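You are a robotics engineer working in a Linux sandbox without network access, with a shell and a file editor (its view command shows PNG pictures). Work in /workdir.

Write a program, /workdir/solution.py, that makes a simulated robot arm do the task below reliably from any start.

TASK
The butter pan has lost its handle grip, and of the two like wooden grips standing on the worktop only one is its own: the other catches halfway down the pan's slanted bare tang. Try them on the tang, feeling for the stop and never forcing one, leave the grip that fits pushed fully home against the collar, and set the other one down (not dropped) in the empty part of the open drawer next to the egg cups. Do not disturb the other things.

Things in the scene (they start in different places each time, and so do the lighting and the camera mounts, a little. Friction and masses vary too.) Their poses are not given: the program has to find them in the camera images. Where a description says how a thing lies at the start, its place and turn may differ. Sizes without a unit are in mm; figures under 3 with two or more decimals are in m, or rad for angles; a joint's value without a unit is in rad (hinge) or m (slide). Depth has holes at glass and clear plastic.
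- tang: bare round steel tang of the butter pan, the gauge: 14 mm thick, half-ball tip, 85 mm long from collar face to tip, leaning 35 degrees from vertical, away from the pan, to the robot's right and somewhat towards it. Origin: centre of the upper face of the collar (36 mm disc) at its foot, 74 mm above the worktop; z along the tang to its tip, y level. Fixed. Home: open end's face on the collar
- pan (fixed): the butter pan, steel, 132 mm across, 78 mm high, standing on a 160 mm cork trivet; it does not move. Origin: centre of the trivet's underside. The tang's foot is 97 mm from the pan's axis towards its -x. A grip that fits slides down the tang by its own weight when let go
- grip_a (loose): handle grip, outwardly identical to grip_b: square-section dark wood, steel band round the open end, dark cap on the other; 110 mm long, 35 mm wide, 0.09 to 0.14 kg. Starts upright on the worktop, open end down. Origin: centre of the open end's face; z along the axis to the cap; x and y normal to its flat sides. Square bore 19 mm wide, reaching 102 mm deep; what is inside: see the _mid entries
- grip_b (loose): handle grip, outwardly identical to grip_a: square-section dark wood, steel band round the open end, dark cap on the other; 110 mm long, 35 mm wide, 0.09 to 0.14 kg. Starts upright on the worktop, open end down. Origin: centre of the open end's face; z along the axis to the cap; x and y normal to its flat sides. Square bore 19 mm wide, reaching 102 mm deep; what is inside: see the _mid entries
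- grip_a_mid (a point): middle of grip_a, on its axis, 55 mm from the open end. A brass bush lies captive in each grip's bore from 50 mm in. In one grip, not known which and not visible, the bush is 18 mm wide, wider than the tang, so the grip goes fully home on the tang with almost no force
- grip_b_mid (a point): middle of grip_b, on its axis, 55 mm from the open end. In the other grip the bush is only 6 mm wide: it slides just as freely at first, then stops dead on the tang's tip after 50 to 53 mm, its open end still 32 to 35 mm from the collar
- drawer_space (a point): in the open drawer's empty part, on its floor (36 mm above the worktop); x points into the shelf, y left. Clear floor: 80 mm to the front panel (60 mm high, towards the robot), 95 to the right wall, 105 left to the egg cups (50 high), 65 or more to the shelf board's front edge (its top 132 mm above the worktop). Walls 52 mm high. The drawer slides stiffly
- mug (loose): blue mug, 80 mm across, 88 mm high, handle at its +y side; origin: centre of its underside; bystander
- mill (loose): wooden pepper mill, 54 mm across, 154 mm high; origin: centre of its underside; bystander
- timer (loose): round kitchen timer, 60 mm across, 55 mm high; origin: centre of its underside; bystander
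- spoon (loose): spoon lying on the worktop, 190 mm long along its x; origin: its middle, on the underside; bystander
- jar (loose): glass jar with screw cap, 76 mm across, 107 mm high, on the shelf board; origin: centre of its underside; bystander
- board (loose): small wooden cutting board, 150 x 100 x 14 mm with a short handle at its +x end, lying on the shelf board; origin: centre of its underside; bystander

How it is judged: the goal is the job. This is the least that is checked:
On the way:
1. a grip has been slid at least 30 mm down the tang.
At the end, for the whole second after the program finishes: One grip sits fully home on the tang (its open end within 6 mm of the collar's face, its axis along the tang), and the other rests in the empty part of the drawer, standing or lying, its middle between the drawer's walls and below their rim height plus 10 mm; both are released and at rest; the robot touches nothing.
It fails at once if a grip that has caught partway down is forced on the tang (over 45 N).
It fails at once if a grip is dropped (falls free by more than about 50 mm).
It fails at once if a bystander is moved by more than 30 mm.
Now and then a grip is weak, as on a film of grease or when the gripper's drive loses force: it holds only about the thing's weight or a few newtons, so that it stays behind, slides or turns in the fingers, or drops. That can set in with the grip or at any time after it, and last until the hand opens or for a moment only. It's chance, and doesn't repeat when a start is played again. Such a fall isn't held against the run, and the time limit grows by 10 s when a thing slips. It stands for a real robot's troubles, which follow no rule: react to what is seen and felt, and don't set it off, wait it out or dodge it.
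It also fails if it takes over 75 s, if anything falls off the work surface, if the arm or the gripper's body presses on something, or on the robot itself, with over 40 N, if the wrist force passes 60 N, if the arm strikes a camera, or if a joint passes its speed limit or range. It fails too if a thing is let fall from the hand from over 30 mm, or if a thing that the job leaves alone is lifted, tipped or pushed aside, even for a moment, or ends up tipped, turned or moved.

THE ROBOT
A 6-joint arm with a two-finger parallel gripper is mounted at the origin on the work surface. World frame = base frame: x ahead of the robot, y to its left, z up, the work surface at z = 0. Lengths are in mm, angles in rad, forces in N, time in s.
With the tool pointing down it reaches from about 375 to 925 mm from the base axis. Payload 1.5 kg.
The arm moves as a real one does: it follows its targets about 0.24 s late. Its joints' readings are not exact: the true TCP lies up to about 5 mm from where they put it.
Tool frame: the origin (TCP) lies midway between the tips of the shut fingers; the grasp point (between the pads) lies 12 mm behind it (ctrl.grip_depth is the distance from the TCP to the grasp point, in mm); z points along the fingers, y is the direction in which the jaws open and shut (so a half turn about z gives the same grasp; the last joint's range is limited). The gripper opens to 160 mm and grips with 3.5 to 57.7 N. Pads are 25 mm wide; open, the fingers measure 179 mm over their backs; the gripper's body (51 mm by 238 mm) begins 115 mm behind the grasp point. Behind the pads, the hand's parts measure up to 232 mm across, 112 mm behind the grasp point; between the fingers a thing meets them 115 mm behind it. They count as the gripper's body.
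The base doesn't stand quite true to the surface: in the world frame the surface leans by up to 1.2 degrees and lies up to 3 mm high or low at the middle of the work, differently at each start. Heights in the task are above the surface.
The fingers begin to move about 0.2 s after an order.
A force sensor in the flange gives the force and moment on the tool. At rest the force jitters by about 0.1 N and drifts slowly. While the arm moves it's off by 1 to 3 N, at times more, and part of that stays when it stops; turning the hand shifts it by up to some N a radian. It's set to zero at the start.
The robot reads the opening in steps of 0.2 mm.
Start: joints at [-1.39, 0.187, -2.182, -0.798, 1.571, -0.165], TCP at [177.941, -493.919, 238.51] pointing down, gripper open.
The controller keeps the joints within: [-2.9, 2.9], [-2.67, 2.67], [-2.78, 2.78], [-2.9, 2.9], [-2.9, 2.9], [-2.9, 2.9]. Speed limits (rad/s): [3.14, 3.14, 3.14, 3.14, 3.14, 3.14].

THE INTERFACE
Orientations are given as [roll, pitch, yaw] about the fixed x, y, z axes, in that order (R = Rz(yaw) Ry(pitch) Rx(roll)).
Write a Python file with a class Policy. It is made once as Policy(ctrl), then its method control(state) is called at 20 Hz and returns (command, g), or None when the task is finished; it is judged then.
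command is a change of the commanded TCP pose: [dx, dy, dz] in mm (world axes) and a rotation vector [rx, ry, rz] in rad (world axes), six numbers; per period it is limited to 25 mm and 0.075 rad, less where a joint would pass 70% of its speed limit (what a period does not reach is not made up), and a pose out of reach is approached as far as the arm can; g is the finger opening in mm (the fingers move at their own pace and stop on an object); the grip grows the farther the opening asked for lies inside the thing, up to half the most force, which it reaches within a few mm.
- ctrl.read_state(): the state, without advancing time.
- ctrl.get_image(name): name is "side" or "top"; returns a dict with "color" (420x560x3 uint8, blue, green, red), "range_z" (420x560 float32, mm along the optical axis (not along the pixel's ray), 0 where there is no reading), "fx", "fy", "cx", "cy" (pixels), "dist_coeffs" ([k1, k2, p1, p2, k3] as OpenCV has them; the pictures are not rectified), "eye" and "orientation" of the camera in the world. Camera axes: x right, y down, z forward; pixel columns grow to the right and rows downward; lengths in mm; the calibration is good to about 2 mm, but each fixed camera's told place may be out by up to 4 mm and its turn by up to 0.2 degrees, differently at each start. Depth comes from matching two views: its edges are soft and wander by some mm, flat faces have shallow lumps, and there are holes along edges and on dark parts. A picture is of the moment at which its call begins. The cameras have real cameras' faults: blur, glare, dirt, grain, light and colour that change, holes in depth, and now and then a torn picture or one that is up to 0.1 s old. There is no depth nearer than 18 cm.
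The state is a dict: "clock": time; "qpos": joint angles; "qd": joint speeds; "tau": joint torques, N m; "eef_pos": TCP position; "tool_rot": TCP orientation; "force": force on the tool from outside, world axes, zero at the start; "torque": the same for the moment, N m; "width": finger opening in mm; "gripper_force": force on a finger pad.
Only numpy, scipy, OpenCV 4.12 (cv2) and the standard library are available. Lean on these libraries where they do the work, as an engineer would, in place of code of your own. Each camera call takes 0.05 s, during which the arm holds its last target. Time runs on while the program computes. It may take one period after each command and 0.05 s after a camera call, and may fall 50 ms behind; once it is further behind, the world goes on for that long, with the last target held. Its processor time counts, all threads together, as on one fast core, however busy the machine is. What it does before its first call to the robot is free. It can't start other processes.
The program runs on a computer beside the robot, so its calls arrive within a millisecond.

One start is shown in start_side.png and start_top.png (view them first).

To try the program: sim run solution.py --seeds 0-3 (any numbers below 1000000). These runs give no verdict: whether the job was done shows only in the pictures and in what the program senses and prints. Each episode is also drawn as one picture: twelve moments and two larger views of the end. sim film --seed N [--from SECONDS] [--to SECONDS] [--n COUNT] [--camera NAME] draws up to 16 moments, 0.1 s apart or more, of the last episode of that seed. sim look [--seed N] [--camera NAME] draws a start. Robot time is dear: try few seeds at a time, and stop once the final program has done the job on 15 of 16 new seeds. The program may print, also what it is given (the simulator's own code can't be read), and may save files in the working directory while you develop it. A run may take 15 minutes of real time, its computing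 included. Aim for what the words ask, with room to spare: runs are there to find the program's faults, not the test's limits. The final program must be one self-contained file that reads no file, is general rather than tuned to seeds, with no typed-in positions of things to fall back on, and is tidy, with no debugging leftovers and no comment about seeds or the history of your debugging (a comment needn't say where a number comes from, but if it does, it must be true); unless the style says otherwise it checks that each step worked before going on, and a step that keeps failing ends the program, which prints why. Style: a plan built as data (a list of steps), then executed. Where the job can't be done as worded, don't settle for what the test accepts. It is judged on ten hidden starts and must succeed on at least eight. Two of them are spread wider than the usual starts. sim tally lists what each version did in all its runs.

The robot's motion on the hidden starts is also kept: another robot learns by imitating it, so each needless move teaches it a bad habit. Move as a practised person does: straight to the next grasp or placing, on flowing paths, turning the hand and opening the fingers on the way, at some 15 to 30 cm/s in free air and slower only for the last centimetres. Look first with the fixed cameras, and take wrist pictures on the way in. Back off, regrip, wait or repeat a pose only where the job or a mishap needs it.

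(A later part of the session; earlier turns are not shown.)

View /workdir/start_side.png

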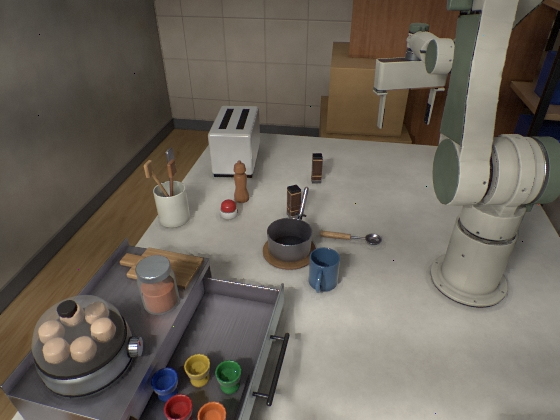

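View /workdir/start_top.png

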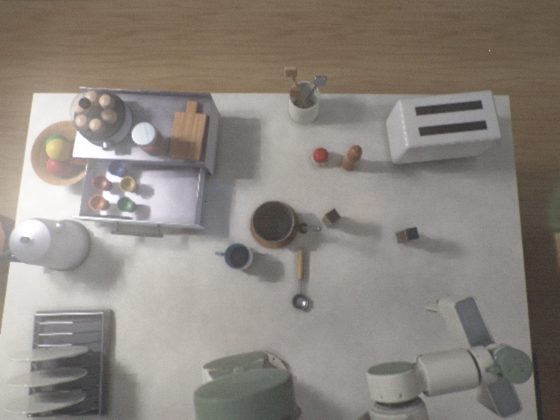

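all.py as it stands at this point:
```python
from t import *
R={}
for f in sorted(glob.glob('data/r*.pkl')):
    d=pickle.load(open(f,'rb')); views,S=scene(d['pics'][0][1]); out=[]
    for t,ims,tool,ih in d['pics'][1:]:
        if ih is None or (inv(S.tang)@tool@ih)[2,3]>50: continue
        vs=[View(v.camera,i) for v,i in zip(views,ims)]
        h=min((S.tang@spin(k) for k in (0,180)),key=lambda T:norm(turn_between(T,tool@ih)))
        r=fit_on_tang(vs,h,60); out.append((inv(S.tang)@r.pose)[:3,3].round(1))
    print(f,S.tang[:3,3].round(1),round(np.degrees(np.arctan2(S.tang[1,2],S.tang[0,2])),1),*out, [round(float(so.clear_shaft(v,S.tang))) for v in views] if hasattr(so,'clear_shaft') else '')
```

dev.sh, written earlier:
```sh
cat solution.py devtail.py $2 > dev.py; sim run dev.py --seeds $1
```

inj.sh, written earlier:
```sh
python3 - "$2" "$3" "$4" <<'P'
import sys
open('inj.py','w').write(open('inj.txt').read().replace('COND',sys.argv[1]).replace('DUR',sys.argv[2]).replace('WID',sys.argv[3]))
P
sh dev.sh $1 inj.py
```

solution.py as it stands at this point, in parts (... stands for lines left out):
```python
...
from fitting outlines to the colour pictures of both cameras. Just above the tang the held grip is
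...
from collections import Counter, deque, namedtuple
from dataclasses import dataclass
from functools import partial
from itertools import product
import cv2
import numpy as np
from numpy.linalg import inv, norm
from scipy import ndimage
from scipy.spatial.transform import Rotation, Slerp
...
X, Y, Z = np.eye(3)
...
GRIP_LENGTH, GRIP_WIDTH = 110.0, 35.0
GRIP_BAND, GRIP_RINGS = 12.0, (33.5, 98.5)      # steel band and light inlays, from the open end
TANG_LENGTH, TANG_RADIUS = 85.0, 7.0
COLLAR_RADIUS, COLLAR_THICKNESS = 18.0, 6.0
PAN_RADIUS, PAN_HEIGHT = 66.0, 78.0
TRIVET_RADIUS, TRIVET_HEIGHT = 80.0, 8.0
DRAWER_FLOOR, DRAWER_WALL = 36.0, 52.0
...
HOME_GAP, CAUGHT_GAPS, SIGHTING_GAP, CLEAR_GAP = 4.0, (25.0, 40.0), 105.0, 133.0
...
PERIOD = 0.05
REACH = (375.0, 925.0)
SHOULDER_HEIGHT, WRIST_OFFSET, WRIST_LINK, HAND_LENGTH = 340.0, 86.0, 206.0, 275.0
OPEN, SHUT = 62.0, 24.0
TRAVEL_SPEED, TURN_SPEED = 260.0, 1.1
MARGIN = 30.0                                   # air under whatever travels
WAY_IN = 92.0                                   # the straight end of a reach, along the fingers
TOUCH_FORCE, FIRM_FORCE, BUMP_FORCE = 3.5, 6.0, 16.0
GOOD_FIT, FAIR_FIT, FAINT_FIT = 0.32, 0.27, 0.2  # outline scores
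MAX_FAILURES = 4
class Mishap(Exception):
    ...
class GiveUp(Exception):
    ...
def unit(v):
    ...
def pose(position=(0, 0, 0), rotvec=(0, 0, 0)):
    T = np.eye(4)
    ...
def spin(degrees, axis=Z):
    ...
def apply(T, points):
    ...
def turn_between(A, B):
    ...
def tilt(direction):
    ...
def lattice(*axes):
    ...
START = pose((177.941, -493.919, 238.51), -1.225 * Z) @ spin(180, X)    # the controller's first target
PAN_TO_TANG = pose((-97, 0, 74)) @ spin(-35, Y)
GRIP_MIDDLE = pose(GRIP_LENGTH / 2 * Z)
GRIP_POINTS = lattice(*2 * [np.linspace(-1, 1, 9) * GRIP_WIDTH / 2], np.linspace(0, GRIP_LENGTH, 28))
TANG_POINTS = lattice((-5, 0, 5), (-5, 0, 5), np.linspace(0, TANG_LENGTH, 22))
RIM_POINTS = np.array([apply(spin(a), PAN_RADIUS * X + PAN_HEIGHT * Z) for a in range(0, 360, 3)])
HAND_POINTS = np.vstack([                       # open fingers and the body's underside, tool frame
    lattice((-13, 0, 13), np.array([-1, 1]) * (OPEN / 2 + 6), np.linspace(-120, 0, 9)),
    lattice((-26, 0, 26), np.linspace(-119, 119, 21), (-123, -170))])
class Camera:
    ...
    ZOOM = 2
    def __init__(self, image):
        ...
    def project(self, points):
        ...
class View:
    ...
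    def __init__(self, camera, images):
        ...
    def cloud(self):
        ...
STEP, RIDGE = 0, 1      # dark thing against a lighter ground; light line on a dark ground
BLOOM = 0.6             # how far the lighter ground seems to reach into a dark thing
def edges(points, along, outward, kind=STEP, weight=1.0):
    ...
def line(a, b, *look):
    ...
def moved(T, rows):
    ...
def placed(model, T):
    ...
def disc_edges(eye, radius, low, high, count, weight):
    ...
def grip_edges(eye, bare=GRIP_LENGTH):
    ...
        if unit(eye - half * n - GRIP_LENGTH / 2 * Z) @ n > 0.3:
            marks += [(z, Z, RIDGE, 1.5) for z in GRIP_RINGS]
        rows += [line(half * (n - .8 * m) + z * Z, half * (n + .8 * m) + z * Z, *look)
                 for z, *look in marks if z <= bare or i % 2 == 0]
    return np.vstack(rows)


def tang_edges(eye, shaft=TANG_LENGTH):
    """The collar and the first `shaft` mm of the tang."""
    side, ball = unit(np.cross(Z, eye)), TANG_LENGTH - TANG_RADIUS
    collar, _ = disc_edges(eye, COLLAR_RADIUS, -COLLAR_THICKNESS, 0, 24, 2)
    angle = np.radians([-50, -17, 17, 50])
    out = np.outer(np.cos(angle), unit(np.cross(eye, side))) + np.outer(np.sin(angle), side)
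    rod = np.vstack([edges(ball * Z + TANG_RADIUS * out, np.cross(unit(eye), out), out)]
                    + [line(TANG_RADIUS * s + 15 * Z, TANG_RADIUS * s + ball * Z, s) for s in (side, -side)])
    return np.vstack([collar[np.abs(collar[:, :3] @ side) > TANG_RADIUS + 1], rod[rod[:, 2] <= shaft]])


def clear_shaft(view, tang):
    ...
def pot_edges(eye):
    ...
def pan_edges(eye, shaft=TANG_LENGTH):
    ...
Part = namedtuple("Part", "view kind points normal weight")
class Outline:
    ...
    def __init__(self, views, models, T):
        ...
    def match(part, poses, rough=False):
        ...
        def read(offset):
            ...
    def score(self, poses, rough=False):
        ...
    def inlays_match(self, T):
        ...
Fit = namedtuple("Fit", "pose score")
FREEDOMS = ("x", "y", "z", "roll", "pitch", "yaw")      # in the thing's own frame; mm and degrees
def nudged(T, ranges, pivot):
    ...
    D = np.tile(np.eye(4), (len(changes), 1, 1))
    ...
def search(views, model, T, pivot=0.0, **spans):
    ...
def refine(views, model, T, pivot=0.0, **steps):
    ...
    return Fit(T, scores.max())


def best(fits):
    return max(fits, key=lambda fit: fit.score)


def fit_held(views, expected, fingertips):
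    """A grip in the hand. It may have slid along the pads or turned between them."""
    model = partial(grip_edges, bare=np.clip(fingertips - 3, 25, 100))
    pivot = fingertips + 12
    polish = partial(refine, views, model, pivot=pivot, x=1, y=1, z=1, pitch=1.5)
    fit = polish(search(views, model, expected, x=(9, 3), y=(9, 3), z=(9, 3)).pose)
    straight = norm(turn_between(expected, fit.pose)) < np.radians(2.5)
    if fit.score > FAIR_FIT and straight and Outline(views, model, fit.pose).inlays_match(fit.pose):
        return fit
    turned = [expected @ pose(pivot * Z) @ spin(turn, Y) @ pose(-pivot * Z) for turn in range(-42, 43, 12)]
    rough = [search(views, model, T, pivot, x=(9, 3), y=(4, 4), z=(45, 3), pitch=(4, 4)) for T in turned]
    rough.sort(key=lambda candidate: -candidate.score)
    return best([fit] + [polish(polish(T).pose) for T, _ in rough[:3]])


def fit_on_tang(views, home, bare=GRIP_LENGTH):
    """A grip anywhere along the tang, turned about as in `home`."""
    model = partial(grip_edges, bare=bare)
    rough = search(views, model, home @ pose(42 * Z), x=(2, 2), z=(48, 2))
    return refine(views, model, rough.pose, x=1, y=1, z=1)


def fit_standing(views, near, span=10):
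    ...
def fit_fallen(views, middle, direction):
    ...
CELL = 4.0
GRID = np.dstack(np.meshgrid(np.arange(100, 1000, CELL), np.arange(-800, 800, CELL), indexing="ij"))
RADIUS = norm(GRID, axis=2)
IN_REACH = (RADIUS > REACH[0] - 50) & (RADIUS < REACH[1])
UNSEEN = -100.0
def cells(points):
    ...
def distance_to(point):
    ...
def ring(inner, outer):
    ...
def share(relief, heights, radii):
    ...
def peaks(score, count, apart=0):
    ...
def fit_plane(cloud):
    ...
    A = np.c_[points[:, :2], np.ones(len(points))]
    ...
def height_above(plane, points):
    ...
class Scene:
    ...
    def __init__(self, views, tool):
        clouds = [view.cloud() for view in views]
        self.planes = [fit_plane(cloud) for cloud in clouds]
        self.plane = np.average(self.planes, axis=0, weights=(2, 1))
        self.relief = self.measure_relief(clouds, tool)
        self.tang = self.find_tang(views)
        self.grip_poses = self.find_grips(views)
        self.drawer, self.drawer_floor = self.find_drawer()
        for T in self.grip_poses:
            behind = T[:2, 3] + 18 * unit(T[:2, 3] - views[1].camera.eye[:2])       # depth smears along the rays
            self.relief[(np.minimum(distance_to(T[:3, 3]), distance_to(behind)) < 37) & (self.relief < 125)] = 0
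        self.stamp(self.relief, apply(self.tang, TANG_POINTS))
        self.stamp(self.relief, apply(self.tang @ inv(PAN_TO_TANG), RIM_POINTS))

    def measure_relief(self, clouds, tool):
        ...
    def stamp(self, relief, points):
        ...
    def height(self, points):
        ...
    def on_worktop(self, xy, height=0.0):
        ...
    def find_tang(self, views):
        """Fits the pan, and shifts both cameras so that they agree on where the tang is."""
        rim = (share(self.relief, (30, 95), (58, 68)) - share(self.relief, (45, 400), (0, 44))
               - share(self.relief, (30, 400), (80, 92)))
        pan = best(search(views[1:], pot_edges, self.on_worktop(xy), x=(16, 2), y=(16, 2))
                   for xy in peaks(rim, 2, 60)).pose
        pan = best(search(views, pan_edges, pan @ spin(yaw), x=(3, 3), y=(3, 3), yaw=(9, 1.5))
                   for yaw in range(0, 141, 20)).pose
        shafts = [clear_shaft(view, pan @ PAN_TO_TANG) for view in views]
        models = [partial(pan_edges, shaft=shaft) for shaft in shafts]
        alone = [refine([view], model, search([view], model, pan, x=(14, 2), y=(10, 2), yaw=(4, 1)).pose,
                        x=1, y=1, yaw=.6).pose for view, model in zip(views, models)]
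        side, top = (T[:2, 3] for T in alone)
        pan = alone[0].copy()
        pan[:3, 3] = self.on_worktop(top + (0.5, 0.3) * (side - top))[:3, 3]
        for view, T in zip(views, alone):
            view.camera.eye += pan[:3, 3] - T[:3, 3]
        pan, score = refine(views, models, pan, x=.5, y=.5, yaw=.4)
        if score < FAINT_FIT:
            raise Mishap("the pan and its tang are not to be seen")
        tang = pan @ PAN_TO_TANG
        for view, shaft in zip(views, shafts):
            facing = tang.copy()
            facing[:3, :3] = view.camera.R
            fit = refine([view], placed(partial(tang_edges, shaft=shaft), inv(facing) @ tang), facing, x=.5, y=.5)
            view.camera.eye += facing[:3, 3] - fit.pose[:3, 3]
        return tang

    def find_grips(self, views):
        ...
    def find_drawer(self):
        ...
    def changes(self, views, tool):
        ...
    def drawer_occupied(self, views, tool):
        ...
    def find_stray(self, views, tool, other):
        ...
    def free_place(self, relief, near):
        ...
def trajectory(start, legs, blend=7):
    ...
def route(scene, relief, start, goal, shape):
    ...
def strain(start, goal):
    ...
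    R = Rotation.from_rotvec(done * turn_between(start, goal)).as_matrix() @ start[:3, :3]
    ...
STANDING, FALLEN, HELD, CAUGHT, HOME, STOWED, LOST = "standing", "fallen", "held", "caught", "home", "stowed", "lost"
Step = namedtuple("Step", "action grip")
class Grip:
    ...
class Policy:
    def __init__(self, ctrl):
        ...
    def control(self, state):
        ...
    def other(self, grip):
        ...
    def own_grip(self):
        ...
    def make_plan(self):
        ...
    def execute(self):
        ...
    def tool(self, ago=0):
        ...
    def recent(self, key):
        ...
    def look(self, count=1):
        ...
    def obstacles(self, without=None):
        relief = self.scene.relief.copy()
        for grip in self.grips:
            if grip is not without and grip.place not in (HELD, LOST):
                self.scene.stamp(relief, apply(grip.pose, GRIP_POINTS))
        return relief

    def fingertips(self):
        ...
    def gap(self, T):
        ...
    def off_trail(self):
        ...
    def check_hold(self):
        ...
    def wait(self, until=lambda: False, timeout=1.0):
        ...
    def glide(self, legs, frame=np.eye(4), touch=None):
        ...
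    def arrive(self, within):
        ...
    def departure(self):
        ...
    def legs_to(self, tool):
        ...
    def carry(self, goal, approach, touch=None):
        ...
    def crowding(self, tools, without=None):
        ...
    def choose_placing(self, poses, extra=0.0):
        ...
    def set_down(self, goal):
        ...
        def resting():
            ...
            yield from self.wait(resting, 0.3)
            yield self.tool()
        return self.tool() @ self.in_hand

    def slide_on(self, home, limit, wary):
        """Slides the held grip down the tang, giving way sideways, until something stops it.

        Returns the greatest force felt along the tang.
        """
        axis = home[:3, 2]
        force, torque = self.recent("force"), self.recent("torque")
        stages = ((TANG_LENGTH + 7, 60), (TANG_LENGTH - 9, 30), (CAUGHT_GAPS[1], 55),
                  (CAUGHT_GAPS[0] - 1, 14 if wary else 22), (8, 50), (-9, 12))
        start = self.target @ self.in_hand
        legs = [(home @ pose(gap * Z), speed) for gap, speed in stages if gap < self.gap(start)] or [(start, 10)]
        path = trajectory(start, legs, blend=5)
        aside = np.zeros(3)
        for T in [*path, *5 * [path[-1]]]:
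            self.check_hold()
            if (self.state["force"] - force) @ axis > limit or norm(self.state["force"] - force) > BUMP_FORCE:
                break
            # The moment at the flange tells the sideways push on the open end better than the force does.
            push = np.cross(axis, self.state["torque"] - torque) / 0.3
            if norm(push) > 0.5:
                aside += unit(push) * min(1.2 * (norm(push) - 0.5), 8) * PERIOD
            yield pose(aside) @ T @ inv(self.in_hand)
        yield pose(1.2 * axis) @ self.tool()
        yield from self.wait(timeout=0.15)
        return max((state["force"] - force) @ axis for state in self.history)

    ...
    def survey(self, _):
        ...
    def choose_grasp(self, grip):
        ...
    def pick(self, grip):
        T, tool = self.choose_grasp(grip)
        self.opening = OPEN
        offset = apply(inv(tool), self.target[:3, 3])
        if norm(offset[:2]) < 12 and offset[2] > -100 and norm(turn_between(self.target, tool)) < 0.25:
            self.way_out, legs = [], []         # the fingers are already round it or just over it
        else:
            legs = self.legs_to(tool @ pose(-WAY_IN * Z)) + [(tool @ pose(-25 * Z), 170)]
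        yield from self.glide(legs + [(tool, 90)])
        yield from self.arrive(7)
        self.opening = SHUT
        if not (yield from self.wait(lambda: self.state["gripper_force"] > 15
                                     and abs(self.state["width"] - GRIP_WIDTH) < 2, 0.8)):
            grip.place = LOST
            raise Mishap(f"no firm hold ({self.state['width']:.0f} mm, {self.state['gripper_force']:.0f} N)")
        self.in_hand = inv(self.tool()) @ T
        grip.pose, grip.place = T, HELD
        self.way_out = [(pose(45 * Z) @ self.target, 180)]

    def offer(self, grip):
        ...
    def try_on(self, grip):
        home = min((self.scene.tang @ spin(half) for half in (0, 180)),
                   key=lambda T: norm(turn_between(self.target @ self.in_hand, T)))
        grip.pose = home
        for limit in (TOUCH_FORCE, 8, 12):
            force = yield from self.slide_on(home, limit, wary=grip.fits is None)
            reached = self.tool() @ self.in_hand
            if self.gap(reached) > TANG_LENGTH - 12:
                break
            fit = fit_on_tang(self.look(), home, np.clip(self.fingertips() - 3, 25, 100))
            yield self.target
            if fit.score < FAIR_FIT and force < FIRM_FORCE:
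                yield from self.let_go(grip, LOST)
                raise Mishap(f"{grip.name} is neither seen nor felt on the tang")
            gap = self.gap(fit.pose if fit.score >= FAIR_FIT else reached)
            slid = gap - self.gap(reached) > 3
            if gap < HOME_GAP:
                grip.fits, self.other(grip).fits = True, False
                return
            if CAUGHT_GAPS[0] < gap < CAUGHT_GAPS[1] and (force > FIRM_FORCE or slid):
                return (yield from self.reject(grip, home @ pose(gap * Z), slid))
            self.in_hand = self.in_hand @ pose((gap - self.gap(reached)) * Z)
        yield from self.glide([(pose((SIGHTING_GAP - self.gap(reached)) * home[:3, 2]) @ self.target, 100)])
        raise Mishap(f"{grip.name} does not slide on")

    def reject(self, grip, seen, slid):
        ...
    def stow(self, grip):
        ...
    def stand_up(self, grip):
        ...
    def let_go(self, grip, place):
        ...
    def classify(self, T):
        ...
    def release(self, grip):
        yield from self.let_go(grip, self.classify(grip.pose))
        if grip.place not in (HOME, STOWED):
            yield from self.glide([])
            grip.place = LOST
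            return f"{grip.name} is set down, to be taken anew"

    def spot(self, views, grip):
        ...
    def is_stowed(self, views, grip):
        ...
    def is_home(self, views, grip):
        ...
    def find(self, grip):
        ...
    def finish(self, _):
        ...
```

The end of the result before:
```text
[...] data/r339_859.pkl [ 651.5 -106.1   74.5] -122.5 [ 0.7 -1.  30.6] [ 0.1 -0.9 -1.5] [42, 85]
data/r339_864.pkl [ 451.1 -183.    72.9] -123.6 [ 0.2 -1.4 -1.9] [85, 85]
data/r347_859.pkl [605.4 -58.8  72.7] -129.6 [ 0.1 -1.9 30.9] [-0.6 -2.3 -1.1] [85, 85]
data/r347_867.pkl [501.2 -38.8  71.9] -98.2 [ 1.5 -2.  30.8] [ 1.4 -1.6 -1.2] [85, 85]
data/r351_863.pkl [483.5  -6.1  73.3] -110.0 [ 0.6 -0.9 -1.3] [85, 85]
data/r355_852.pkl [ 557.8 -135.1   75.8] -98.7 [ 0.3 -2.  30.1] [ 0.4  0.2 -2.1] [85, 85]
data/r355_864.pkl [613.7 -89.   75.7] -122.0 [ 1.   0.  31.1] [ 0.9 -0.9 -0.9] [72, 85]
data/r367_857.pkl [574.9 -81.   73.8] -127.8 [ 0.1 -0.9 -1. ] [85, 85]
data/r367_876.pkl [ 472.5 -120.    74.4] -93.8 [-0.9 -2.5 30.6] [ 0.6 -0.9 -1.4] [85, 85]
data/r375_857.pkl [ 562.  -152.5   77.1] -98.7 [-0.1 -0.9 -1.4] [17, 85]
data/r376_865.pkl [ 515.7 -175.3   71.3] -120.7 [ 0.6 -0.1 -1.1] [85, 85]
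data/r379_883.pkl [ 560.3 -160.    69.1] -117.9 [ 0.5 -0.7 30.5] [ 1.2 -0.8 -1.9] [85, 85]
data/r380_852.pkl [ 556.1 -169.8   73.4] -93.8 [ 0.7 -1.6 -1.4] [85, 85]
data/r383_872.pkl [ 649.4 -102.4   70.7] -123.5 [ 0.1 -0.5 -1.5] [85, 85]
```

```bash
cd /workdir; cat > p5.py <<'E'
s=open('solution.py').read()
def rep(a,b,n=1):
    global s
    assert s.count(a)>=1,a
    s=s.replace(a,b)
rep("pan = alone[0].copy()","pan = alone[0 if shafts[0] > TANG_LENGTH / 2 else 1].copy()")
rep("grip.place not in (HELD, LOST):\n                self.scene.stamp","grip.place != HELD:\n                self.scene.stamp")
rep('''        Returns the greatest force felt along the tang.
''','''        Returns the greatest force felt along the tang, and the sideways push at that moment.
''')
rep('''        aside = np.zeros(3)
''','''        aside = np.zeros(3)

        def felt(state):
            # The moment at the flange tells the sideways push on the open end better than the force does.
            return (state["force"] - force) @ axis, np.cross(axis, state["torque"] - torque) / 0.3

''')
rep('''            if (self.state["force"] - force) @ axis > limit or norm(self.state["force"] - force) > BUMP_FORCE:
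                break
            # The moment at the flange tells the sideways push on the open end better than the force does.
            push = np.cross(axis, self.state["torque"] - torque) / 0.3
''','''            along, push = felt(self.state)
            if along > limit or norm(push) > BUMP_FORCE:
                break
''')
rep('''return max((state["force"] - force) @ axis for state in self.history)''','''return max(map(felt, self.history), key=lambda forces: forces[0])''')
rep('''        for limit in (TOUCH_FORCE, 8, 12):
            force = yield from self.slide_on(home, limit, wary=grip.fits is None)
            reached = self.tool() @ self.in_hand
            if self.gap(reached) > TANG_LENGTH - 12:
                break
''','''        limit = TOUCH_FORCE
        for _ in range(5):
            force, push = yield from self.slide_on(home, limit, wary=grip.fits is None)
            reached = self.tool() @ self.in_hand
            if self.gap(reached) > TANG_LENGTH - 12:        # the tip has met the rim of the bore
                home = pose(3 * unit(push)) @ home
                yield from self.glide([(pose(4 * home[:3, 2]) @ reached, 40),
                                       (home @ pose((TANG_LENGTH + 4) * Z), 40)], self.in_hand)
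                yield from self.arrive(1.5)
                continue
''')
rep('''            self.in_hand = self.in_hand @ pose((gap - self.gap(reached)) * Z)
''','''            self.in_hand = self.in_hand @ pose((gap - self.gap(reached)) * Z)
            limit = min(limit + 4, 12)
''')
rep("x=(2, 2), z=(48, 2))","x=(3, 3), y=(3, 3), z=(48, 3))")
rep('''        yield from self.glide(legs + [(tool, 90)])
        yield from self.arrive(7)
''','''        grip.pose, grip.place = T, LOST         # should this fail, it has to be looked for again
        yield from self.glide(legs + [(tool, 90)])
        yield from self.arrive(7)
''')
rep('''            grip.place = LOST
            raise Mishap(f"no firm''','''            raise Mishap(f"no firm''')
rep('''        self.in_hand = inv(self.tool()) @ T
        grip.pose, grip.place = T, HELD
''','''        self.in_hand, grip.place = inv(self.tool()) @ T, HELD
''')
open('solution.py','w').write(s)
s=open('devtail.py').read()
rep("F={r:.1f}","F={r[0]:.1f} push={home[:3,:3].T@r[1]}")
open('devtail.py','w').write(s)
E
python3 p5.py; cat > inj2.py <<'E'

_Q = Policy
class Policy(_Q):
    errs = [(4, 4, 0), (-10, 2, 0)]
    def offer(s, g):
        yield from super().offer(g)
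        if s.errs: s.in_hand = s.in_hand @ pose(s.errs.pop(0))
E
sh dev.sh 5 inj2.py; cp inj.py inj3.py; cat >> inj3.py <<'E'
    def slide_on(s, home, limit, wary):
        return (yield from super().slide_on(home, 15 if s.inj < 2 else limit, wary))
E
sh dev.sh 9 inj3.py
```

```text
seed 5: ran (30.61 s, 0.31 s of it while the program computed)
  peaks (forces smoothed over 0.04 s; joint_speed as a share of its limit): {'wrist_N': 15.55, 'joint_speed': 0.3}
  printed:
    0.6 s: found the tang, both grips and the drawer
       held [ 3.5 -3.8 -4.3] -0.6 0.45
       slide t=8.9 F=7.8 push=[ 0.7  0.5 -0. ] lat=2.6 [ 1.6  2.5 30. ]
       ontang 2 [-2.2 -1.  30.1] 0.43
    9.1 s: the near grip catches 30 mm from the collar
       down t=13.7 [ 0.9  0.3 -3.1]
       held [-1.6  4.3 -3.2] 0.4 0.47
       slide t=22.1 F=18.1 push=[-2.3  5.8 -0. ] lat=0.2 [-2.2 -2.7 81.8]
       slide t=23.6 F=5.4 push=[-2.1  0.9 -0. ] lat=0.1 [-4.5  1.6 77. ]
       slide t=27.8 F=7.2 push=[-0.2  1.4  0. ] lat=5.6 [-5.4 -1.3 -2. ]
       ontang 2 [ 4.6 -3.  -1.7] 0.45
       occupied 128
       ontang 2 [-1.4  3.1 -1.9] 0.49
       ontang 1 [-2.5  2.3 -2. ] 0.58
       spot the far grip home 0.58 [ 0.6  1.  -1.6]
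    29.1 s: done
       data/r339_859.pkl
seed 5 drawn, picture: /workdir/pics/film_39_5.png
1 run
seed 9: ran (30.14 s, 0.19 s of it while the program computed)
  peaks (forces smoothed over 0.04 s; joint_speed as a share of its limit): {'wrist_N': 12.85, 'joint_speed': 0.35}
  printed:
    0.5 s: found the tang, both grips and the drawer
       held [ 3.1  1.1 -5.5] 0.4 0.5
       WEAK force 7.2 5.4793184995651245 34.94500000000001
       slide t=10.5 F=7.2 push=[-0.5 -0.5  0. ] lat=1.1 [-0.2 -0.4 -8.9]
       ontang 2 [-2.1  0.1 29.5] 0.38
    10.9 s: the near grip catches 30 mm from the collar
       down t=17.1 [ 2.2  0.5 -4.6]
       held [ 2.9  1.  -5.2] 0.6 0.53
       slide t=27.4 F=14.7 push=[-1.1 -4.8 -0. ] lat=0.1 [ 0.4  1.9 -2.4]
       ontang 2 [-0.7  1.7 -1.9] 0.48
       occupied 161
       ontang 2 [ 0.4 -0.8 -1.5] 0.53
       ontang 1 [-4.7 -3.8 -1.2] 0.62
       spot the far grip home 0.62 [ 0.3  0.6 -1. ]
    28.7 s: done
       data/r379_883.pkl
seed 9 drawn, picture: /workdir/pics/film_40_9.png
1 run
```

```bash
cd /workdir; sed -n '/^# -* the job/,$p' solution.py; awk 'length>120{print FILENAME": "FNR": "length}' solution.py; python3 -m pyflakes solution.py 2>&1 | head; sed -n 1,50p solution.py
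```

```text
# ---------------------------------------------------------------- the job

STANDING, FALLEN, HELD, CAUGHT, HOME, STOWED, LOST = "standing", "fallen", "held", "caught", "home", "stowed", "lost"
Step = namedtuple("Step", "action grip")


@dataclass(eq=False)
class Grip:
    name: str
    pose: np.ndarray            # where it rests, or last rested
    place: str = STANDING
    fits: bool = None           # None until tried


class Policy:
    def __init__(self, ctrl):
        self.ctrl = ctrl
        self.state = None
        self.history = deque(maxlen=8)          # the latest states
        self.target = START
        self.trail = deque(maxlen=14)           # the latest targets, which the arm should be following
        self.opening = OPEN
        self.cameras, self.scene, self.grips = {}, None, []
        self.in_hand = None                     # the held grip's pose in the tool frame
        self.way_out = []                       # legs of tool poses with which the next move begins
        self.script = self.execute()

    def control(self, state):
        self.state = state
        self.history.append(state)
        target = next(self.script, None)
        if target is None:
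            return None
        command = np.r_[target[:3, 3] - self.target[:3, 3], turn_between(self.target, target)]
        self.target = target
        self.trail.append(target)
        return command, self.opening

    # ------------------------------------------------------------ plan

    def other(self, grip):
        return next(other for other in self.grips if other is not grip)

    def own_grip(self):
        """The grip that fits or, while neither has been tried, the one to try."""
        return next(grip for grip in self.grips if grip.fits is not False)

    def make_plan(self):
        """The steps that remain, on the guess that an untried grip will fit."""
        if self.scene is None:
            return [Step(self.survey, None)]
        own = self.own_grip()
        plan = []
        for grip in sorted(self.grips, key=lambda grip: grip.place not in (HELD, LOST)):
            if grip.place == LOST:
                return [Step(self.find, grip)]
            if grip.place == (HOME if grip is own else STOWED):
                continue
            actions = [] if grip.place == HELD else [self.pick]
            if grip is not own:
                actions += [self.stow, self.release]
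            elif tilt(grip.pose[:3, 2]) > 45:
                return [Step(action, grip) for action in actions + [self.stand_up, self.release]]
            else:
                actions += [self.offer, self.try_on, self.release]
            plan += [Step(action, grip) for action in actions]
        return plan + [Step(self.finish, None)]

    def execute(self):
        """Runs the plan, and makes it anew after a mishap or when a step returns news."""
        failures = Counter()
        try:
            while True:
                for step in self.make_plan():
                    try:
                        news = yield from step.action(step.grip)
                    except Mishap as mishap:
                        news = f"{step.action.__name__} failed: {mishap}"
                        failures[step] += 1
                        if failures[step] >= MAX_FAILURES:
                            raise GiveUp(news)
                    if news:
                        print(f"{self.state['clock']:.1f} s: {news}")
                        break
                    if step.action == self.finish:
                        print(f"{self.state['clock']:.1f} s: done")
                        return
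        except GiveUp as reason:
            print(f"Giving up: {reason}")

    # ------------------------------------------------------------ senses

    def tool(self, ago=0):
        state = self.history[max(-1 - ago, -len(self.history))]
        return pose(state["eef_pos"], Rotation.from_euler("xyz", state["tool_rot"]).as_rotvec())

    def recent(self, key):
        return np.mean([state[key] for state in list(self.history)[-3:]], axis=0)

    def look(self, count=1):
        views = []
        for name in ("side", "top"):
            images = [self.ctrl.get_image(name) for _ in range(count)]
            if name not in self.cameras:
                self.cameras[name] = Camera(images[0])
            views.append(View(self.cameras[name], images))
        return views

    def obstacles(self, without=None):
        relief = self.scene.relief.copy()
        for grip in self.grips:
            if grip is not without and grip.place != HELD:
                self.scene.stamp(relief, apply(grip.pose, GRIP_POINTS))
        return relief

    def fingertips(self):
        """How far the TCP is from the held grip's open end, along its axis."""
        return inv(self.in_hand)[2, 3]

    def gap(self, T):
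        return (inv(self.scene.tang) @ T)[2, 3]

    def off_trail(self):
        marks = np.array([0 * Z, -120 * Z, 100 * Y])
        here = apply(self.tool(), marks)
        return min((norm(apply(T, marks) - here, axis=1).max() for T in self.trail), default=0) > 30

    def check_hold(self):
        if self.in_hand is not None and self.state["width"] < GRIP_WIDTH - 5:
            grip = next(grip for grip in self.grips if grip.place == HELD)
            grip.place, self.in_hand, self.way_out = LOST, None, []
            raise Mishap(f"{grip.name} slipped out of the fingers")

    # ------------------------------------------------------------ moves

    def wait(self, until=lambda: False, timeout=1.0):
        for _ in range(round(timeout / PERIOD)):
            if until():
                return True
            yield self.target
        return until()

    def glide(self, legs, frame=np.eye(4), touch=None):
        """Moves a frame fixed to the tool along the legs, after leaving the last place.

        Returns True if it stopped because `touch` felt something.
        """
        legs = [(T @ frame, speed) for T, speed in self.way_out] + legs
        self.way_out = []
        limit = max(BUMP_FORCE, norm(self.state["force"]) + 6)
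        for T in trajectory(self.target @ frame, legs):
            self.check_hold()
            if self.off_trail():
                yield from self.wait(timeout=0.7)
                self.target = self.tool()
                self.trail.clear()
                raise Mishap("the arm does not follow")
            if touch and touch():
                yield self.tool()
                return True
            if norm(self.state["force"]) > limit:
                before = self.tool(ago=4)
                yield self.tool()
                yield from trajectory(self.target, [(before, 80)], blend=3)
                yield from self.wait(timeout=0.3)
                raise Mishap("bumped into something")
            yield T @ inv(frame)
        return False

    def arrive(self, within):
        """Waits for the arm to catch up, and makes up for any motion the controller left out."""
        if not (yield from self.wait(lambda: norm(self.tool()[:3, 3] - self.target[:3, 3]) < within, 1.2)):
            goal, self.target = self.target, self.tool()
            yield from self.glide([(goal, 60)])
            yield from self.wait(timeout=0.3)

    def departure(self):
        return self.way_out[-1][0] if self.way_out else self.target

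    def legs_to(self, tool):
        """Legs for the empty hand."""
        return route(self.scene, self.obstacles(), self.departure(), tool, HAND_POINTS)

    def carry(self, goal, approach, touch=None):
        """Brings the held grip to `goal`, and on through the legs of `approach`."""
        frame = self.in_hand @ GRIP_MIDDLE
        on_tang = inv(self.scene.tang) @ self.target @ self.in_hand
        if norm(on_tang[:2, 3]) < 15 and on_tang[2, 3] < CLEAR_GAP:
            self.way_out = [(pose((CLEAR_GAP - on_tang[2, 3]) * self.scene.tang[:3, 2]) @ self.target, 140)]
        shape = np.vstack([apply(inv(GRIP_MIDDLE), GRIP_POINTS[::9]), apply(inv(frame), HAND_POINTS)])
        legs = route(self.scene, self.obstacles(), self.departure() @ frame, goal @ GRIP_MIDDLE, shape)
        return (yield from self.glide(legs + [(T @ GRIP_MIDDLE, speed) for T, speed in approach], frame, touch))

    def crowding(self, tools, without=None):
        """For each tool pose, by how much the open hand lacks a finger's breadth of air there or on its way in."""
        relief = cv2.dilate(self.obstacles(without), ring(0, 12))
        swept = np.vstack([HAND_POINTS - back * Z for back in (0, 30, 60, WAY_IN)])
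        points = np.array([apply(T, swept) for T in tools])
        below = relief[cells(points)]
        return np.maximum(np.where(below > 12, below + 12 - self.scene.height(points), 0).max(1), 0)

    def choose_placing(self, poses, extra=0.0):
        """Of the poses for the held grip, the one that is clear and takes the least turning."""
        tools = [T @ inv(self.in_hand) for T in poses]
        cost = [strain(self.target, T) + norm(turn_between(self.target, T)) for T in tools] + self.crowding(tools) / 4 + extra
        return poses[np.argmin(cost)]

    def set_down(self, goal):
        """Lowers the held grip at `goal` until it is felt to rest, and returns its pose."""
        rest = deque(maxlen=8)

        def resting():
            rest.append(self.state["force"][2])
            low = (self.tool() @ self.in_hand)[2, 3] - goal[2, 3] < 45
            return low and rest[-1] - np.median(rest) > TOUCH_FORCE

        approach = [(pose(height * Z) @ goal, speed) for height, speed in ((38, 150), (9, 50), (-17, 16))]
        if not (yield from self.carry(pose(90 * Z) @ goal, approach, resting)):
            yield from self.wait(resting, 0.3)
            yield self.tool()
        return self.tool() @ self.in_hand

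    def slide_on(self, home, limit, wary):
        """Slides the held grip down the tang, giving way sideways, until something stops it.

        Returns the greatest force felt along the tang, and the sideways push at that moment.
        """
        axis = home[:3, 2]
        force, torque = self.recent("force"), self.recent("torque")
        stages = ((TANG_LENGTH + 7, 60), (TANG_LENGTH - 9, 30), (CAUGHT_GAPS[1], 55),
                  (CAUGHT_GAPS[0] - 1, 14 if wary else 22), (8, 50), (-9, 12))
        start = self.target @ self.in_hand
        legs = [(home @ pose(gap * Z), speed) for gap, speed in stages if gap < self.gap(start)] or [(start, 10)]
        path = trajectory(start, legs, blend=5)
        aside = np.zeros(3)

        def felt(state):
            # The moment at the flange tells the sideways push on the open end better than the force does.
            return (state["force"] - force) @ axis, np.cross(axis, state["torque"] - torque) / 0.3

        for T in [*path, *5 * [path[-1]]]:
            self.check_hold()
            along, push = felt(self.state)
            if along > limit or norm(push) > BUMP_FORCE:
                break
            if norm(push) > 0.5:
                aside += unit(push) * min(1.2 * (norm(push) - 0.5), 8) * PERIOD
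            yield pose(aside) @ T @ inv(self.in_hand)
        yield pose(1.2 * axis) @ self.tool()
        yield from self.wait(timeout=0.15)
        return max(map(felt, self.history), key=lambda forces: forces[0])

    # ------------------------------------------------------------ steps

    def survey(self, _):
        self.cameras = {}
        self.scene = Scene(self.look(3), self.tool())
        self.grips = [Grip(name, T) for name, T in zip(("the near grip", "the far grip"), self.scene.grip_poses)]
        yield self.target
        return "found the tang, both grips and the drawer"

    def choose_grasp(self, grip):
        """The grip's pose, turned so that the jaws close along its y, and the tool's pose on it."""
        for_tang = grip is self.own_grip()
        if grip.place != FALLEN:
            holds = [(0, 0, 75, 0), (0, 0, 90, 1.5)]
        else:
            # A slanted hold lets the hand stand the grip up; an upright one only lets it be moved.
            holds = [(side * pitch, side * 7, 60, cost if for_tang else 2 - cost / 2) for side in (1, -1)
                     for pitch, cost in ((45, 0), (55, 0.5), (90, 4))]
        options = []
        for quarter, (pitch, aside, height, cost) in product(range(4), holds):
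            T = grip.pose @ spin(90 * quarter)
            tool = T @ pose((aside, 0, height)) @ spin(pitch, Y) @ pose(-self.ctrl.grip_depth * Z, np.pi * X)
            if tilt(-tool[:3, 2]) < 60:
                cost += strain(self.target, tool) + norm(turn_between(self.target, tool)) / 2
                if grip.place != FALLEN:
                    ends = [self.scene.tang @ spin(half) for half in (0, 180)] if for_tang else [pose(
                        self.scene.drawer[:3, 3] - T[:3, 3]) @ T]
                    cost += min(strain(tool, end @ inv(T) @ tool) + norm(turn_between(T, end)) for end in ends)
                options.append((T, tool, cost))
        crowding = self.crowding([tool for _, tool, _ in options], grip)
        choice = np.argmin([cost for *_, cost in options] + crowding / 4)
        if crowding[choice] > 25 and grip.place == FALLEN:
            raise GiveUp(f"there is no room for the hand where {grip.name} has fallen")
        return options[choice][:2]

    def pick(self, grip):
        T, tool = self.choose_grasp(grip)
        self.opening = OPEN
        offset = apply(inv(tool), self.target[:3, 3])
        if norm(offset[:2]) < 12 and offset[2] > -100 and norm(turn_between(self.target, tool)) < 0.25:
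            self.way_out, legs = [], []         # the fingers are already round it or just over it
        else:
            legs = self.legs_to(tool @ pose(-WAY_IN * Z)) + [(tool @ pose(-25 * Z), 170)]
        grip.pose, grip.place = T, LOST         # should this fail, it has to be looked for again
        yield from self.glide(legs + [(tool, 90)])
        yield from self.arrive(7)
        self.opening = SHUT
        if not (yield from self.wait(lambda: self.state["gripper_force"] > 15
                                     and abs(self.state["width"] - GRIP_WIDTH) < 2, 0.8)):
            raise Mishap(f"no firm hold ({self.state['width']:.0f} mm, {self.state['gripper_force']:.0f} N)")
        self.in_hand, grip.place = inv(self.tool()) @ T, HELD
        self.way_out = [(pose(45 * Z) @ self.target, 180)]

    def offer(self, grip):
        """Brings the grip before the tang's tip, and sights how it really lies in the hand."""
        home = self.choose_placing([self.scene.tang @ spin(half) for half in (0, 180)])
        hover = home @ pose(SIGHTING_GAP * Z)
        if not self.way_out and norm(apply(inv(hover), (self.target @ self.in_hand)[:3, 3])) < 60:
            yield from self.glide([(hover, 100)], self.in_hand)
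        else:
            yield from self.carry(home @ pose(CLEAR_GAP * Z), [(hover, 110)])
        for attempt in range(3):
            yield from self.arrive(1.5)
            self.check_hold()
            expected = self.tool() @ self.in_hand
            fit = fit_held(self.look(3 if attempt else 1), expected, self.fingertips())
            yield self.target
            if fit.score < FAIR_FIT:
                continue
            self.in_hand = inv(self.tool()) @ fit.pose
            if norm(fit.pose[:3, 3] - expected[:3, 3]) < 14 and norm(turn_between(expected, fit.pose)) < 0.08:
                return
            print(f"{grip.name} has shifted in the fingers")
            back = pose(max(SIGHTING_GAP - self.gap(fit.pose), 0) * home[:3, 2]) @ fit.pose
            yield from self.glide([(back, 100), (hover, 100)], self.in_hand)
        raise Mishap(f"no steady sight of {grip.name} before the tang")

    def try_on(self, grip):
        home = min((self.scene.tang @ spin(half) for half in (0, 180)),
                   key=lambda T: norm(turn_between(self.target @ self.in_hand, T)))
        grip.pose = home
        limit = TOUCH_FORCE
        for _ in range(5):
            force, push = yield from self.slide_on(home, limit, wary=grip.fits is None)
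            reached = self.tool() @ self.in_hand
            if self.gap(reached) > TANG_LENGTH - 12:        # the tip has met the rim of the bore
                home = pose(3 * unit(push)) @ home
                yield from self.glide([(pose(4 * home[:3, 2]) @ reached, 40),
                                       (home @ pose((TANG_LENGTH + 4) * Z), 40)], self.in_hand)
                yield from self.arrive(1.5)
                continue
            fit = fit_on_tang(self.look(), home, np.clip(self.fingertips() - 3, 25, 100))
            yield self.target
            if fit.score < FAIR_FIT and force < FIRM_FORCE:
                yield from self.let_go(grip, LOST)
                raise Mishap(f"{grip.name} is neither seen nor felt on the tang")
            gap = self.gap(fit.pose if fit.score >= FAIR_FIT else reached)
            slid = gap - self.gap(reached) > 3
            if gap < HOME_GAP:
                grip.fits, self.other(grip).fits = True, False
                return
            if CAUGHT_GAPS[0] < gap < CAUGHT_GAPS[1] and (force > FIRM_FORCE or slid):
                return (yield from self.reject(grip, home @ pose(gap * Z), slid))
            self.in_hand = self.in_hand @ pose((gap - self.gap(reached)) * Z)
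            limit = min(limit + 4, 12)
        yield from self.glide([(pose((SIGHTING_GAP - self.gap(reached)) * home[:3, 2]) @ self.target, 100)])
        raise Mishap(f"{grip.name} does not slide on")

    def reject(self, grip, seen, slid):
        """Notes that the grip has caught; if the hold on it has given, lets go to take it anew."""
        if grip.fits:
            raise GiveUp("both grips catch on the tang")
        grip.fits, self.other(grip).fits, grip.pose = False, True, seen
        if slid:
            yield from self.let_go(grip, CAUGHT)
        return f"{grip.name} catches {self.gap(seen):.0f} mm from the collar"

    def stow(self, grip):
        """Sets the grip down in the drawer: standing, or lying if it is held that way."""
        standing = [self.scene.drawer @ spin(yaw) for yaw in range(0, 360, 15)]
        lying = [T @ pose(GRIP_WIDTH / 2 * Z) @ spin(side, Y) @ inv(GRIP_MIDDLE) for T in standing for side in (90, -90)]
        overhang = [(~self.scene.drawer_floor[cells(apply(T, GRIP_POINTS))]).mean() for T in standing + lying]
        grip.pose = yield from self.set_down(self.choose_placing(standing + lying, 20 * np.array(overhang)))

    def stand_up(self, grip):
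        """Stands a fallen grip on the worktop, or lays it where it can be taken at a slant."""
        place = self.scene.free_place(self.obstacles(), grip.pose[:3, 3])
        poses = [place @ spin(yaw) for yaw in range(0, 360, 15)]
        if abs(self.in_hand[2, 2]) < 0.4:
            poses = [T @ pose(GRIP_WIDTH / 2 * Z) @ spin(side, Y) @ inv(GRIP_MIDDLE) for T in poses for side in (90, -90)]
        slants = [T @ GRIP_MIDDLE @ spin(np.sign(T[2, 0]) * 45, Y) @ spin(180, X) for T in poses]
        extra = 0 if abs(self.in_hand[2, 2]) >= 0.4 else self.crowding(slants) / 4 + [
            min(strain(U, U) for U in (T, T @ spin(180))) for T in slants]
        grip.pose = yield from self.set_down(self.choose_placing(poses, extra))

    def let_go(self, grip, place):
        self.opening = OPEN
        if not (yield from self.wait(lambda: self.state["width"] > GRIP_WIDTH + 8)):
            raise Mishap("the fingers do not open")
        beyond = apply(self.in_hand, GRIP_POINTS)[:, 2].min()
        self.way_out = [(self.target @ pose((beyond - 30) * Z), 170)]
        grip.place, self.in_hand = place, None

    def classify(self, T):
        """The place of a grip that rests at T."""
        on_tang = inv(self.scene.tang) @ T
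        middle = (T @ GRIP_MIDDLE)[:3, 3]
        if norm(on_tang[:2, 3]) < 10 and tilt(on_tang[:3, 2]) < 10:
            return HOME if on_tang[2, 3] < HOME_GAP + 1 else CAUGHT
        if self.scene.drawer_floor[cells(middle)] and self.scene.height(middle) < DRAWER_FLOOR + DRAWER_WALL + 20:
            return STOWED
        return STANDING if tilt(T[:3, 2]) < 15 else FALLEN

    def release(self, grip):
        yield from self.let_go(grip, self.classify(grip.pose))
        if grip.place not in (HOME, STOWED):
            yield from self.glide([])
            grip.place = LOST
            return f"{grip.name} is set down, to be taken anew"

    def spot(self, views, grip):
        """Looks for a grip where it last rested; the hand may hide it from the top camera."""
        if self.classify(grip.pose) in (HOME, CAUGHT):
            home = grip.pose @ pose(-self.gap(grip.pose) * Z)
            fit = best(fit_on_tang(these, home) for these in (views, views[:1]))
            return Fit(home @ pose(self.gap(fit.pose) * Z), fit.score)
        if tilt(grip.pose[:3, 2]) < 15:
            ground = DRAWER_FLOOR if self.scene.drawer_floor[cells(grip.pose[:3, 3])] else 0
            near = self.scene.on_worktop(grip.pose[:2, 3], ground)
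            return best(fit_standing(these, near) for these in (views, views[:1]))
        rough = search(views[:1], grip_edges, grip.pose, y=(9, 3), z=(9, 3))
        return refine(views[:1], grip_edges, rough.pose, GRIP_LENGTH / 2, y=1, z=1, roll=1)

    def is_stowed(self, views, grip):
        return grip.fits is False and self.scene.drawer_occupied(views, self.tool())

    def is_home(self, views, grip):
        fit = self.spot(views, grip)
        return fit.score > FAIR_FIT and self.gap(fit.pose) < HOME_GAP

    def find(self, grip):
        """Finds a grip that has left the hand: first where it was, then, with the arm aside, anywhere."""
        other = self.other(grip)
        self.opening = OPEN
        yield from self.wait(timeout=0.5)
        views = self.look()
        fit = self.spot(views, grip)
        if fit.score < GOOD_FIT and not self.is_stowed(views, grip):
            self.way_out = [(pose(40 * Z) @ self.target, 150)]
            yield from self.glide(self.legs_to(START))
            yield from self.arrive(10)
            views = self.look(3)
            fit = self.scene.find_stray(views, self.tool(), other.pose)
            if other.place != HOME:
                fit = best([fit] + [fit_on_tang(views, self.scene.tang @ spin(turn)) for turn in range(0, 90, 15)])
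        yield self.target
        if self.is_stowed(views, grip):
            grip.pose, grip.place = self.scene.drawer, STOWED
        elif fit.score >= GOOD_FIT:
            grip.pose, grip.place = fit.pose, self.classify(fit.pose)
        else:
            raise Mishap(f"{grip.name} is not to be seen")
        if grip.place == HOME:
            grip.fits, other.fits = True, False
        return f"{grip.name} is {grip.place}"

    def finish(self, _):
        """Draws the hand clear and sees that the grips have stayed where they were put.

        An arm over the drawer hides the tang; that grip was seen home before it was let go.
        """
        if self.way_out:
            yield from self.glide([])
        yield from self.arrive(8)
        own, spare = self.own_grip(), self.other(self.own_grip())
        over_drawer = norm(self.target[:2, 3] - self.scene.drawer[:2, 3]) < 100
        for count in (1, 3):
            views = self.look(count)
            stowed, home = self.is_stowed(views, spare), over_drawer or self.is_home(views, own)
            if stowed and home:
                return
        missing = own if stowed else spare
        missing.place = LOST
        raise Mishap(f"{missing.name} is not seen where it was put")
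solution.py: 813: 126
solution.py: 981: 121
solution.py: 990: 122
"""Find the butter pan's own grip by trying it on the tang; put the other one in the drawer.

Depth pictures give the rough layout and a relief for keeping clear of things. Exact poses come
from fitting outlines to the colour pictures of both cameras. Just above the tang the held grip is
sighted again, which cancels the errors of arm and cameras; from there on it is guided by feel.

Poses are 4x4 matrices in the world frame; lengths are in mm.
"""
from collections import Counter, deque, namedtuple
from dataclasses import dataclass
from functools import partial
from itertools import product

import cv2
import numpy as np
from numpy.linalg import inv, norm
from scipy import ndimage
from scipy.spatial.transform import Rotation, Slerp

cv2.setNumThreads(1)
X, Y, Z = np.eye(3)

# The things
GRIP_LENGTH, GRIP_WIDTH = 110.0, 35.0
GRIP_BAND, GRIP_RINGS = 12.0, (33.5, 98.5)      # steel band and light inlays, from the open end
TANG_LENGTH, TANG_RADIUS = 85.0, 7.0
COLLAR_RADIUS, COLLAR_THICKNESS = 18.0, 6.0
PAN_RADIUS, PAN_HEIGHT = 66.0, 78.0
TRIVET_RADIUS, TRIVET_HEIGHT = 80.0, 8.0
DRAWER_FLOOR, DRAWER_WALL = 36.0, 52.0

# Gaps between a grip's open end and the collar
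HOME_GAP, CAUGHT_GAPS, SIGHTING_GAP, CLEAR_GAP = 4.0, (25.0, 40.0), 105.0, 133.0

# The robot
PERIOD = 0.05
REACH = (375.0, 925.0)
SHOULDER_HEIGHT, WRIST_OFFSET, WRIST_LINK, HAND_LENGTH = 340.0, 86.0, 206.0, 275.0
OPEN, SHUT = 62.0, 24.0
TRAVEL_SPEED, TURN_SPEED = 260.0, 1.1
MARGIN = 30.0                                   # air under whatever travels
WAY_IN = 92.0                                   # the straight end of a reach, along the fingers
TOUCH_FORCE, FIRM_FORCE, BUMP_FORCE = 3.5, 6.0, 16.0

GOOD_FIT, FAIR_FIT, FAINT_FIT = 0.32, 0.27, 0.2  # outline scores
MAX_FAILURES = 4


class Mishap(Exception):
    """A step did not work; the plan is made anew."""
```

```bash
cd /workdir; cat > p6.py <<'E'
s=open('solution.py').read()
def rep(a,b,n=1):
    global s
    assert s.count(a)>=1,a
    s=s.replace(a,b)
a=s.index("        failures = Counter()"); b=s.index("        except GiveUp as reason")
s=s[:a]+'''        tries, last_news = Counter(), None
        try:
            while True:
                for step in self.make_plan():
                    tries[step] += 1
                    if tries[step] > MAX_TRIES:
                        raise GiveUp(f"{step.action.__name__} was tried {MAX_TRIES} times; last: {last_news}")
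                    try:
                        news = yield from step.action(step.grip)
                    except Mishap as mishap:
                        news = f"{step.action.__name__} failed: {mishap}"
                    if news:
                        print(f"{self.state['clock']:.1f} s: {news}")
                        last_news = news
                        break
                    if step.action == self.finish:
                        print(f"{self.state['clock']:.1f} s: one grip is home, the other is in the drawer")
                        return
'''+s[b:]
rep("MAX_FAILURES = 4","MAX_TRIES = 5")
rep('''        cost = [strain(self.target, T) + norm(turn_between(self.target, T)) for T in tools] + self.crowding(tools) / 4 + extra
        return poses[np.argmin(cost)]''','''        effort = np.array([strain(self.target, T) + norm(turn_between(self.target, T)) for T in tools])
        return poses[np.argmin(effort + self.crowding(tools) / 4 + extra)]''')
a=s.index("    def stow(self"); b=s.index("    def let_go(")
s=s[:a]+'''    def stow(self, grip):
        """Sets the grip down in the drawer: standing, or lying if it is held that way."""
        poses = standing_poses(self.scene.drawer) + lying_poses(self.scene.drawer)
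        overhang = np.array([1 - self.scene.drawer_floor[cells(apply(T, GRIP_POINTS))].mean() for T in poses])
        grip.pose = yield from self.set_down(self.choose_placing(poses, 20 * overhang))

    def stand_up(self, grip):
        """Stands a fallen grip on the worktop or, if it is held crosswise, lays it where it can be taken at a slant."""
        place = self.scene.free_place(self.obstacles(), grip.pose[:3, 3])
        if abs(self.in_hand[2, 2]) > 0.4:
            goal = self.choose_placing(standing_poses(place))
        else:
            poses = lying_poses(place)
            slants = [T @ GRIP_MIDDLE @ spin(np.sign(T[2, 0]) * 45, Y) @ spin(180, X) for T in poses]
            awkward = np.array([min(strain(U, U) for U in (T, T @ spin(180))) for T in slants])
            goal = self.choose_placing(poses, awkward + self.crowding(slants) / 4)
        grip.pose = yield from self.set_down(goal)

'''+s[b:]
rep('''@dataclass(eq=False)''','''def standing_poses(place):
    return [place @ spin(yaw) for yaw in range(0, 360, 15)]


def lying_poses(place):
    return [T @ pose(GRIP_WIDTH / 2 * Z) @ spin(side, Y) @ inv(GRIP_MIDDLE)
            for T in standing_poses(place) for side in (90, -90)]


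@dataclass(eq=False)''')
rep('''        raise Mishap(f"no steady sight of {grip.name} before the tang")''','''        yield from self.arrive(1.5)
        print(f"no steady sight of {grip.name} before the tang; going on by feel")''')
rep('''        if grip.place != FALLEN:
            holds = [(0, 0, 75, 0)''','''        # A hold is the fingers' angle to the axis, the grasp point's x and z in the grip, and a cost.
        if grip.place != FALLEN:
            holds = [(0, 0, 75, 0)''')
rep('''                    ends = [self.scene.tang @ spin(half) for half in (0, 180)] if for_tang else [pose(
                        self.scene.drawer[:3, 3] - T[:3, 3]) @ T]
''','''                    ends = self.scene.homes if for_tang else [pose(self.scene.drawer[:3, 3] - T[:3, 3]) @ T]
''')
rep("self.choose_placing([self.scene.tang @ spin(half) for half in (0, 180)])","self.choose_placing(self.scene.homes)")
rep('''        home = min((self.scene.tang @ spin(half) for half in (0, 180)),
                   key=lambda T: norm(turn_between(self.target @ self.in_hand, T)))
''','''        """Slides the grip on until it stops, and looks where that is."""
        home = min(self.scene.homes, key=lambda T: norm(turn_between(self.target @ self.in_hand, T)))
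''')
rep('''        self.grip_poses = self.find_grips(views)
''','''        self.homes = [self.tang, self.tang @ spin(180)]     # of a grip held with the jaws level
        self.grip_poses = self.find_grips(views)
''')
rep('''        stages = ((TANG''','''        # (gap, speed): slow over the tip, where the wrong grip catches, and at the collar
        stages = ((TANG''')
rep('''    def off_trail(self):
''','''    def off_trail(self):
        """Whether the hand is far from all its latest targets, as when a joint has reached its end."""
''')
rep('''    def gap(self, T):
''','''    def gap(self, T):
        """How far a grip at T is from the collar, along the tang."""
''')
rep("def fit_held(views, expected, fingertips):","def fit_held(views, expected, fingertips):")
rep("partial(grip_edges, bare=np.clip(fingertips - 3, 25, 100))","held_grip_edges(fingertips)")
rep('''def tang_edges(''','''def held_grip_edges(fingertips):
    return partial(grip_edges, bare=np.clip(fingertips - 3, 25, 100))


def tang_edges(''')
rep('''def fit_on_tang(views, home, bare=GRIP_LENGTH):''','''def fit_on_tang(views, home, model=grip_edges):''')
rep('''    model = partial(grip_edges, bare=bare)
''','')
rep("home, np.clip(self.fingertips() - 3, 25, 100))","home, held_grip_edges(self.fingertips()))")
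rep("GOOD_FIT, FAIR_FIT, FAINT_FIT = 0.32, 0.27, 0.2  # outline scores","GOOD_FIT, FAIR_FIT, FAINT_FIT = 0.32, 0.27, 0.2     # outline scores")
open('solution.py','w').write(s)
E
python3 p6.py; awk 'length>120{print FNR": "length}' solution.py; wc -l solution.py;  sh inj.sh 5 "g.fits is False and G[1,3]>150" 0.3 40; sh inj.sh 13 "g.fits is False and G[1,3]>-250" 0.3 40
```

```text
1102 solution.py
seed 5: ran (26.02 s, 0.38 s of it while the program computed)
  peaks (forces smoothed over 0.04 s; joint_speed as a share of its limit): {'wrist_N': 10.38, 'joint_speed': 0.3}
  printed:
    0.6 s: found the tang, both grips and the drawer
       held [ 3.5 -3.8 -4.3] -0.6 0.45
       slide t=8.8 F=12.2 push=[-0. -4. -0.] lat=0.2 [ 0.   1.4 30.4]
       ontang 2 [-0.5  1.1 30.6] 0.45
    9.0 s: the near grip catches 31 mm from the collar
       INJECT 11.4 [599.7 157.1 147.5]
       WEAK force 11.7 0.0 37.837
    12.1 s: stow failed: the near grip slipped out of the fingers
       ontang 2 [ 3.9 -7.5 -3.6] 0.01
       ontang 1 [  2.6  -6.9 -10.2] 0.01
       spot the near grip lost 0.01 [ 10.8  16.9 -27.8]
       occupied 275
       occupied 275
    12.8 s: the near grip is stowed
       held [ 2.  -4.  -3.2] -0.4 0.48
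       slide t=23.2 F=11.4 push=[ 0.5 -2.2 -0. ] lat=0.2 [-0.   1.9 -2. ]
       ontang 2 [-0.4  1.6 -1.9] 0.45
       occupied 270
       ontang 2 [ 1.2 -0.6 -1.7] 0.5
       ontang 1 [ 1.2 -0.8 -1.7] 0.58
       spot the far grip home 0.58 [ 0.6  0.9 -1.4]
    24.5 s: one grip is home, the other is in the drawer
       data/r339_859.pkl
seed 5 drawn, picture: /workdir/pics/film_41_5.png
1 run
seed 13: ran (30.53 s, 0.58 s of it while the program computed)
  peaks (forces smoothed over 0.04 s; joint_speed as a share of its limit): {'wrist_N': 12.93, 'joint_speed': 0.39}
  printed:
    0.5 s: found the tang, both grips and the drawer
       held [ 0.9 -0.6 -1.3] -0.2 0.49
       slide t=9.7 F=15.1 push=[-0.4 -2.8  0. ] lat=0.1 [ 0.3  2.6 -1.5]
       ontang 2 [-0.5  1.8 -1.2] 0.47
       INJECT 14.8 [ 543.  -247.    74.6]
       WEAK force 15.1 0.0 37.837
    15.4 s: stow failed: the far grip slipped out of the fingers
       spot the far grip lost 0.0 [-18.9  -8.4   0.2]
       occupied 0
       fallen [ 552.7 -131.9   16.8] [1.2 9.9 0. ] 0.4
       occupied 0
    19.7 s: the far grip is fallen
       down t=27.9 [1.2 1.5 4.1]
       occupied 142
    29.1 s: one grip is home, the other is in the drawer
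       data/r351_863.pkl
seed 13 drawn, picture: /workdir/pics/film_42_13.png
1 run
```

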